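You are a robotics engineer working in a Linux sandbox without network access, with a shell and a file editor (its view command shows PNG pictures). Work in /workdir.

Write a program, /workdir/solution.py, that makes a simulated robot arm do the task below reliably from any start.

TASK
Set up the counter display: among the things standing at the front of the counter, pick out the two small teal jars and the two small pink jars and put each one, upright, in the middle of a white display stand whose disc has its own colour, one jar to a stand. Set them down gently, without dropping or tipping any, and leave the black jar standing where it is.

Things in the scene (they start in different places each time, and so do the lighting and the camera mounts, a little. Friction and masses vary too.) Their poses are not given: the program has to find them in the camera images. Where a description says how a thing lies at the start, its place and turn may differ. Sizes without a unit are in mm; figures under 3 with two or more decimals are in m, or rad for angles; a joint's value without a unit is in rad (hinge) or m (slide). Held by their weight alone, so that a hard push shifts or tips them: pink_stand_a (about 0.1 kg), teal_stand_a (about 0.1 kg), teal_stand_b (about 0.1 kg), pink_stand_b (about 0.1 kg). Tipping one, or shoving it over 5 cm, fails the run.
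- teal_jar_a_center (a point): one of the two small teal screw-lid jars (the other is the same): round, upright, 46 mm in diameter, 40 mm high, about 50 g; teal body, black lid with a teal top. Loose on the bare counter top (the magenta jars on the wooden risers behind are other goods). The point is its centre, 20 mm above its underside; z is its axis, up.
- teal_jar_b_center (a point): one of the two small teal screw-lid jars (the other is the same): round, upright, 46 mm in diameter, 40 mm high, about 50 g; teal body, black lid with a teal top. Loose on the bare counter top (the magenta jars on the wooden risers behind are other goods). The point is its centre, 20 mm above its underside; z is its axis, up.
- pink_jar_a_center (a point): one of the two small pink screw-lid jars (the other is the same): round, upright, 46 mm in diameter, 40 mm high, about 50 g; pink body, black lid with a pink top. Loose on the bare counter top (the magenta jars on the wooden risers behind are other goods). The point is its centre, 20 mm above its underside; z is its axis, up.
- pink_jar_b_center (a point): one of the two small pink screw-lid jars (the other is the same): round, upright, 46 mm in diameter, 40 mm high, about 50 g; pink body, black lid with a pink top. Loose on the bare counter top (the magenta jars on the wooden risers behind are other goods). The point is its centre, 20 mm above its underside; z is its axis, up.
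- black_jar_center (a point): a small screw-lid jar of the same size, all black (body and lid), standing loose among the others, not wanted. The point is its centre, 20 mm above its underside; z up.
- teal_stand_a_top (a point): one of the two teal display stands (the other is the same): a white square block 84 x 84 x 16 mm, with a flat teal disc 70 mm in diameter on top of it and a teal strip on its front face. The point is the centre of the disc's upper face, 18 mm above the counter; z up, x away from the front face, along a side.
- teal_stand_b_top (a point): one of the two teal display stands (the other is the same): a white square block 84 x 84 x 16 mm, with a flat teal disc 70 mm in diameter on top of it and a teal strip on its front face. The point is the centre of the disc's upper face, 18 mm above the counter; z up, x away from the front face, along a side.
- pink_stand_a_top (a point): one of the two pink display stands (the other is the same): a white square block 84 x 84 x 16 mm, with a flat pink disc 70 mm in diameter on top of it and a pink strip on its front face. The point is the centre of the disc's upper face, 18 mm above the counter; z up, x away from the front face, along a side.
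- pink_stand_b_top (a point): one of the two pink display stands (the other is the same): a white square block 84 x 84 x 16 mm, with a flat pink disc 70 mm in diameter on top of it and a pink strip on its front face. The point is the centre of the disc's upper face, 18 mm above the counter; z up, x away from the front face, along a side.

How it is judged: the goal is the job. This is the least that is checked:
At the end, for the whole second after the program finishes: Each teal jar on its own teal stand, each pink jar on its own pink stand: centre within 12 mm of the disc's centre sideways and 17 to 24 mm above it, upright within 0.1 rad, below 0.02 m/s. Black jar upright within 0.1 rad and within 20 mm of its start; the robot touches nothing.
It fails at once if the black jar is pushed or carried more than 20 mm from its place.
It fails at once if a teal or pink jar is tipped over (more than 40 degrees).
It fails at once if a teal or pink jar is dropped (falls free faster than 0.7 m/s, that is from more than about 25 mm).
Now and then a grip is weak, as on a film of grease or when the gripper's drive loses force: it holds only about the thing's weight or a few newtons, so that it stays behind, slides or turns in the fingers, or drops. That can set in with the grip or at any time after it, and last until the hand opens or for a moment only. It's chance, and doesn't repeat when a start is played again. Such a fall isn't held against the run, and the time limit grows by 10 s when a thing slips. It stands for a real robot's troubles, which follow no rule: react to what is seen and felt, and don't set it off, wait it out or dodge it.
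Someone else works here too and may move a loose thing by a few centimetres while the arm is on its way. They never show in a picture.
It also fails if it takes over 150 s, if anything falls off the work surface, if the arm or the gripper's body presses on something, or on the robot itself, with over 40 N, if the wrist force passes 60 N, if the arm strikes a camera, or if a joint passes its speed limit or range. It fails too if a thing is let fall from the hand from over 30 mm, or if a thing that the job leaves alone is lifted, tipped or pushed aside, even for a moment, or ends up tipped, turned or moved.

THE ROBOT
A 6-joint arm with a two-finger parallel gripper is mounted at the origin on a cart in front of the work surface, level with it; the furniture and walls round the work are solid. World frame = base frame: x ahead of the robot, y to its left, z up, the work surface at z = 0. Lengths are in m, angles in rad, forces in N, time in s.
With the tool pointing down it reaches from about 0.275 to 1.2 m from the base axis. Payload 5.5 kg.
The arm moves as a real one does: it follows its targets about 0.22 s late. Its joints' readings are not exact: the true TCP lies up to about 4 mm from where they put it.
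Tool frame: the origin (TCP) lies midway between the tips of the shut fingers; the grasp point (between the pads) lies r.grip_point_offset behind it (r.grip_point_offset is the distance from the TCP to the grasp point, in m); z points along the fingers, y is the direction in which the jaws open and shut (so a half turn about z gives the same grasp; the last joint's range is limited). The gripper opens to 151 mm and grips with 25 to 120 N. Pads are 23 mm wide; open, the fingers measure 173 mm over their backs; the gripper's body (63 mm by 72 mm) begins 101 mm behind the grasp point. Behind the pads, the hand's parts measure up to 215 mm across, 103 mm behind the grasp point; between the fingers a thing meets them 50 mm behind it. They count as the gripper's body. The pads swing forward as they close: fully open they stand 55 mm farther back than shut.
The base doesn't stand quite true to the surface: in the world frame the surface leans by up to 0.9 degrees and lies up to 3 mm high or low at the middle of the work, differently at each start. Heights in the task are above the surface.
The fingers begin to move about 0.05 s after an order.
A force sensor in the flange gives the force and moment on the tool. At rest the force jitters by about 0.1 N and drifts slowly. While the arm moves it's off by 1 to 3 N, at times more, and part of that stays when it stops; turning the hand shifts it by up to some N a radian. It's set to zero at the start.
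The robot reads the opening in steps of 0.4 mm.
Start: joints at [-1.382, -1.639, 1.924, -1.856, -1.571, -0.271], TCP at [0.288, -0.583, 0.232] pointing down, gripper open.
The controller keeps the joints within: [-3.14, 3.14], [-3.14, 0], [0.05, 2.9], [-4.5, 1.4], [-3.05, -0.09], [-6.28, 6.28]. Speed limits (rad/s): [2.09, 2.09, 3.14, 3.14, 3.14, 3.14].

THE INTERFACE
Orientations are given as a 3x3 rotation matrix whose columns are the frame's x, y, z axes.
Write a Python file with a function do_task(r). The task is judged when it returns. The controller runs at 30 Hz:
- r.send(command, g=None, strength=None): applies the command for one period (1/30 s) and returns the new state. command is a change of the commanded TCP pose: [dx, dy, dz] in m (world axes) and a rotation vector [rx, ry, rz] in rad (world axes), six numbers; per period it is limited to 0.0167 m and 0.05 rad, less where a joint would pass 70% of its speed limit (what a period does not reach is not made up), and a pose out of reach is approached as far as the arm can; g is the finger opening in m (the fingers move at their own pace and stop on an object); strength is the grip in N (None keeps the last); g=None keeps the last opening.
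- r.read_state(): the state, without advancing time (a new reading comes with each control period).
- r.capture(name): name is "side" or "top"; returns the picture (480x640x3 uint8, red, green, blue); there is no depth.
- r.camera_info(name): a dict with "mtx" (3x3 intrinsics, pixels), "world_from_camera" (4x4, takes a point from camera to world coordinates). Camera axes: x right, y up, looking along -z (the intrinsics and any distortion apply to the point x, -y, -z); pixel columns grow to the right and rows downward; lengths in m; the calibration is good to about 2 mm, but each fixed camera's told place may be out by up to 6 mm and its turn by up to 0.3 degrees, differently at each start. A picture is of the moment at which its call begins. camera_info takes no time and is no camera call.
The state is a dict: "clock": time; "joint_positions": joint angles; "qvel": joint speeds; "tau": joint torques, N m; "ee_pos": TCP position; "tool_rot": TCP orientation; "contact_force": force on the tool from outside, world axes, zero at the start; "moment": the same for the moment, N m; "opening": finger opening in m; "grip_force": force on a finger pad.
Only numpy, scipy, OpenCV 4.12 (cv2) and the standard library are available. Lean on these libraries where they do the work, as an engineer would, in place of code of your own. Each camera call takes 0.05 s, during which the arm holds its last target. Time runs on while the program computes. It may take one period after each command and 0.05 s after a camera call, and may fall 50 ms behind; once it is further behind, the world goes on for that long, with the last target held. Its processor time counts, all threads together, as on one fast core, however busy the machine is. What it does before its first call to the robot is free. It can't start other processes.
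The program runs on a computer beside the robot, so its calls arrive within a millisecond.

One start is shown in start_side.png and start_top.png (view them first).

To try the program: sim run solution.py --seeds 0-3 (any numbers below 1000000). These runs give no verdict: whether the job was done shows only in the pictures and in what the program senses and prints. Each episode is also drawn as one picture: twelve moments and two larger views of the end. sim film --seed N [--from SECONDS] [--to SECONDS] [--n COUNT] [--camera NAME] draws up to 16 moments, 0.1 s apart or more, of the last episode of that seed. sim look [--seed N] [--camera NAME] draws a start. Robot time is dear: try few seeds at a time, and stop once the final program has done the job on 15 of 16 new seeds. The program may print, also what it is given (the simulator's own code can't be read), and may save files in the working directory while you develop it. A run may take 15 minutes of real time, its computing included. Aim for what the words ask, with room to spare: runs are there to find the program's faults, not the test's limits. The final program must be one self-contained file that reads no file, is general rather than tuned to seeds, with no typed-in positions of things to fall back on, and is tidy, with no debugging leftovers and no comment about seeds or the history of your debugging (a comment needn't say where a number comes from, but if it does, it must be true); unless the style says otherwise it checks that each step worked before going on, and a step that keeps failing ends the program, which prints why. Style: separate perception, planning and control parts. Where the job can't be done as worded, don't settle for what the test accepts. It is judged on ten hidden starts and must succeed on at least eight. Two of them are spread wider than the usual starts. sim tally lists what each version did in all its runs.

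View /workdir/start_side.png

View /workdir/start_top.png

```bash
cd /workdir; ls -la; sim --help; nproc; python3 -c "import cv2,scipy;print(cv2.__version__,scipy.__version__)"
```

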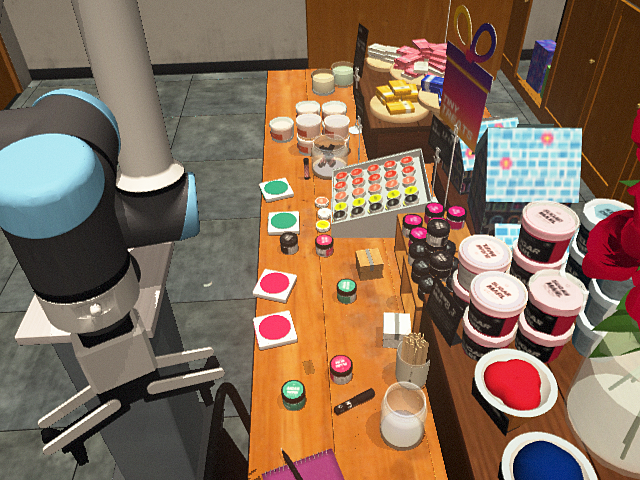

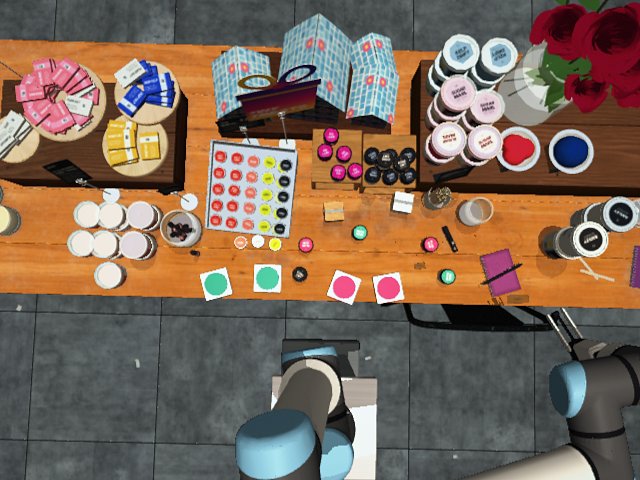

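```text
total 1072
drwxr-xr-x  3 agent agent   4096 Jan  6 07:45 .
drwxr-xr-x 23 root  root    4096 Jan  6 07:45 ..
drwxr-xr-x  2 agent agent   4096 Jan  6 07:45 pics
-rw-r--r--  1 agent agent 599619 Jan  1  1970 start_side.png
-rw-r--r--  1 agent agent 482737 Jan  1  1970 start_top.png
usage: sim [-h] {run,look,film,tally} ...

positional arguments:
  {run,look,film,tally}

options:
  -h, --help            show this help message and exit
4
4.12.0 1.16.1
```

```bash
cd /workdir; for c in run look film tally; do sim $c --help; done; for s in 0 1 2 3 4 5; do sim look --seed $s; done; ls -la pics
```

```text
usage: sim run [-h] [--seeds SEEDS] [--film] program

positional arguments:
  program

options:
  -h, --help     show this help message and exit
  --seeds SEEDS
  --film
usage: sim look [-h] [--seed SEED] [--camera CAMERA]

options:
  -h, --help       show this help message and exit
  --seed SEED
  --camera CAMERA
usage: sim film [-h] [--seed SEED] [--from START] [--to STOP] [--n N]
                [--camera CAMERA]

options:
  -h, --help       show this help message and exit
  --seed SEED
  --from START
  --to STOP
  --n N
  --camera CAMERA
usage: sim tally [-h] [program]

positional arguments:
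  program

options:
  -h, --help  show this help message and exit
picture: /workdir/pics/look_1.png
picture: /workdir/pics/look_2.png
picture: /workdir/pics/look_3.png
picture: /workdir/pics/look_4.png
picture: /workdir/pics/look_5.png
picture: /workdir/pics/look_6.png
total 3552
drwxr-xr-x 2 agent agent   4096 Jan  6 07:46 .
drwxr-xr-x 3 agent agent   4096 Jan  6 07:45 ..
-rw-r--r-- 1 agent agent 600197 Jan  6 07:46 look_1.png
-rw-r--r-- 1 agent agent 604796 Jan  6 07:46 look_2.png
-rw-r--r-- 1 agent agent 604416 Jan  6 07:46 look_3.png
-rw-r--r-- 1 agent agent 603410 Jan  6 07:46 look_4.png
-rw-r--r-- 1 agent agent 598489 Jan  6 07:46 look_5.png
-rw-r--r-- 1 agent agent 604043 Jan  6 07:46 look_6.png
```

```bash
cd /workdir; for s in 0 1 2 3 4 5 6 7 8 9 10 11; do sim look --seed $s --camera top; done; for s in 6 7 8 9 10 11; do sim look --seed $s --camera side; done
cat > probe.py <<'E'
import numpy as np, cv2
def do_task(r):
    np.set_printoptions(precision=4,suppress=True)
    for n in ("top","side"):
        print(n, r.camera_info(n))
        cv2.imwrite(f"/workdir/probe_{n}.png", r.capture(n)[...,::-1])
    print(r.read_state(), r.grip_point_offset, [a for a in dir(r) if a[0]!='_'])
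    for g in (0.151,0.1,0.07,0.046,0.0):
        for i in range(25):
            s=r.send([0]*6,g=g)
            if i%4==0: print(g,round(s['clock'],2),s['opening'],s['ee_pos'],s['grip_force'])
E
sim run probe.py --seeds 0
```

View /workdir/pics/look_1.png

```text
picture: /workdir/pics/look_7.png
picture: /workdir/pics/look_8.png
picture: /workdir/pics/look_9.png
picture: /workdir/pics/look_10.png
picture: /workdir/pics/look_11.png
picture: /workdir/pics/look_12.png
picture: /workdir/pics/look_13.png
picture: /workdir/pics/look_14.png
picture: /workdir/pics/look_15.png
picture: /workdir/pics/look_16.png
picture: /workdir/pics/look_17.png
picture: /workdir/pics/look_18.png
picture: /workdir/pics/look_19.png
picture: /workdir/pics/look_20.png
picture: /workdir/pics/look_21.png
picture: /workdir/pics/look_22.png
picture: /workdir/pics/look_23.png
picture: /workdir/pics/look_24.png
seed 0: ran (5.57 s)
  peaks (forces smoothed over 0.04 s; joint_speed as a share of its limit): {'wrist_N': 0.24, 'joint_speed': 0.0}
  printed:
    top {'mtx': array([[506.7711,   0.    , 316.7073],
           [  0.    , 506.7711, 243.1098],
           [  0.    ,   0.    ,   1.    ]]), 'world_from_camera': array([[ 0.0027,  0.9981, -0.0608,  0.4602],
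           [-1.    ,  0.0023, -0.0071,  0.0389],
           [-0.007 ,  0.0609,  0.9981,  1.5476],
           [ 0.    ,  0.    ,  0.    ,  1.    ]])}
    side {'mtx': array([[543.1368,   0.    , 324.3925],
           [  0.    , 543.1368, 234.3009],
           [  0.    ,   0.    ,   1.    ]]), 'world_from_camera': array([[ 0.9968,  0.0651, -0.0473,  0.4695],
           [-0.0781,  0.6396, -0.7648, -0.9758],
           [-0.0195,  0.766 ,  0.6426,  0.8989],
           [ 0.    ,  0.    ,  0.    ,  1.    ]])}
    {'clock': 0.1, 'joint_positions': array([-1.382 , -1.6387,  1.9242, -1.8563, -1.5708, -0.271 ]), 'qvel': array([ 0.0006, -0.0009,  0.0013,  0.0004,  0.0003,  0.0006]), 'tau': array([ -0.3146, -39.8432, -47.2694,  -4.5422,  -0.0004,   0.0044]), 'ee_pos': array([ 0.2885, -0.5825,  0.232 ]), 'tool_rot': array([[ 0.4438, -0.8961,  0.    ],
           [-0.8961, -0.4438, -0.    ],
           [ 0.    ,  0.    , -1.    ]]), 'contact_force': array([ 0.0148, -0.195 ,  0.1122]), 'moment': array([-0.0035, -0.0067, -0.005 ]), 'grip_force': 0.0, 'opening': 0.150842} 0.018 ['IKError', 'camera_info', 'capture', 'grip_point_offset', 'read_state', 'send']
    0.151 0.13 0.150842 [ 0.2884 -0.5825  0.232 ] 0.0
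    0.151 0.27 0.150842 [ 0.2884 -0.5825  0.232 ] 0.0
    0.151 0.4 0.150842 [ 0.2884 -0.5825  0.232 ] 0.0
    0.151 0.53 0.150842 [ 0.2885 -0.5825  0.232 ] 0.0
    0.151 0.67 0.150842 [ 0.2884 -0.5825  0.232 ] 0.0
    0.151 0.8 0.150842 [ 0.2885 -0.5825  0.232 ] 0.0
    0.151 0.93 0.150842 [ 0.2885 -0.5825  0.232 ] 0.0
    0.1 0.97 0.150842 [ 0.2884 -0.5825  0.232 ] 0.0
    0.1 1.1 0.138902 [ 0.2884 -0.5825  0.232 ] 0.0
    0.1 1.23 0.118604 [ 0.2884 -0.5825  0.232 ] 0.0
    0.1 1.37 0.10029600000000001 [ 0.2885 -0.5825  0.232 ] 0.0
    0.1 1.5 0.099898 [ 0.2884 -0.5825  0.232 ] 0.0
    0.1 1.63 0.099898 [ 0.2885 -0.5825  0.232 ] 0.0
    0.1 1.77 0.099898 [ 0.2885 -0.5825  0.232 ] 0.0
    0.07 1.8 0.099898 [ 0.2885 -0.5825  0.232 ] 0.0
    0.07 1.93 0.083182 [ 0.2884 -0.5825  0.232 ] 0.0
    0.07 2.07 0.070048 [ 0.2884 -0.5825  0.232 ] 0.0
    0.07 2.2 0.070048 [ 0.2885 -0.5825  0.232 ] 0.0
    0.07 2.33 0.070048 [ 0.2884 -0.5825  0.232 ] 0.0
    0.07 2.47 0.070048 [ 0.2884 -0.5825  0.232 ] 0.0
    0.07 2.6 0.070048 [ 0.2884 -0.5825  0.232 ] 0.0
    0.046 2.63 0.070048 [ 0.2884 -0.5825  0.232 ] 0.0
    0.046 2.77 0.052934 [ 0.2885 -0.5825  0.232 ] 0.0
    0.046 2.9 0.046168 [ 0.2884 -0.5825  0.232 ] 0.0
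    0.046 3.03 0.046168 [ 0.2884 -0.5825  0.232 ] 0.0
    0.046 3.17 0.046168 [ 0.2884 -0.5825  0.232 ] 0.0
    0.046 3.3 0.046168 [ 0.2884 -0.5825  0.232 ] 0.0
    0.046 3.43 0.046168 [ 0.2884 -0.5825  0.232 ] 0.0
    0.0 3.47 0.046168 [ 0.2885 -0.5825  0.232 ] 0.0
    0.0 3.6 0.029054000000000003 [ 0.2885 -0.5825  0.232 ] 0.0
    0.0 3.73 0.007562 [ 0.2884 -0.5825  0.232 ] 0.0
    0.0 3.87 0.0 [ 0.2885 -0.5825  0.232 ] 0.0
    0.0 4.0 0.0 [ 0.2884 -0.5825  0.232 ] 0.0
    0.0 4.13 -0.0 [ 0.2884 -0.5825  0.232 ] 0.0
    0.0 4.27 0.0 [ 0.2884 -0.5825  0.232 ] 0.0
seed 0 drawn, picture: /workdir/pics/film_1_0.png
1 run
```

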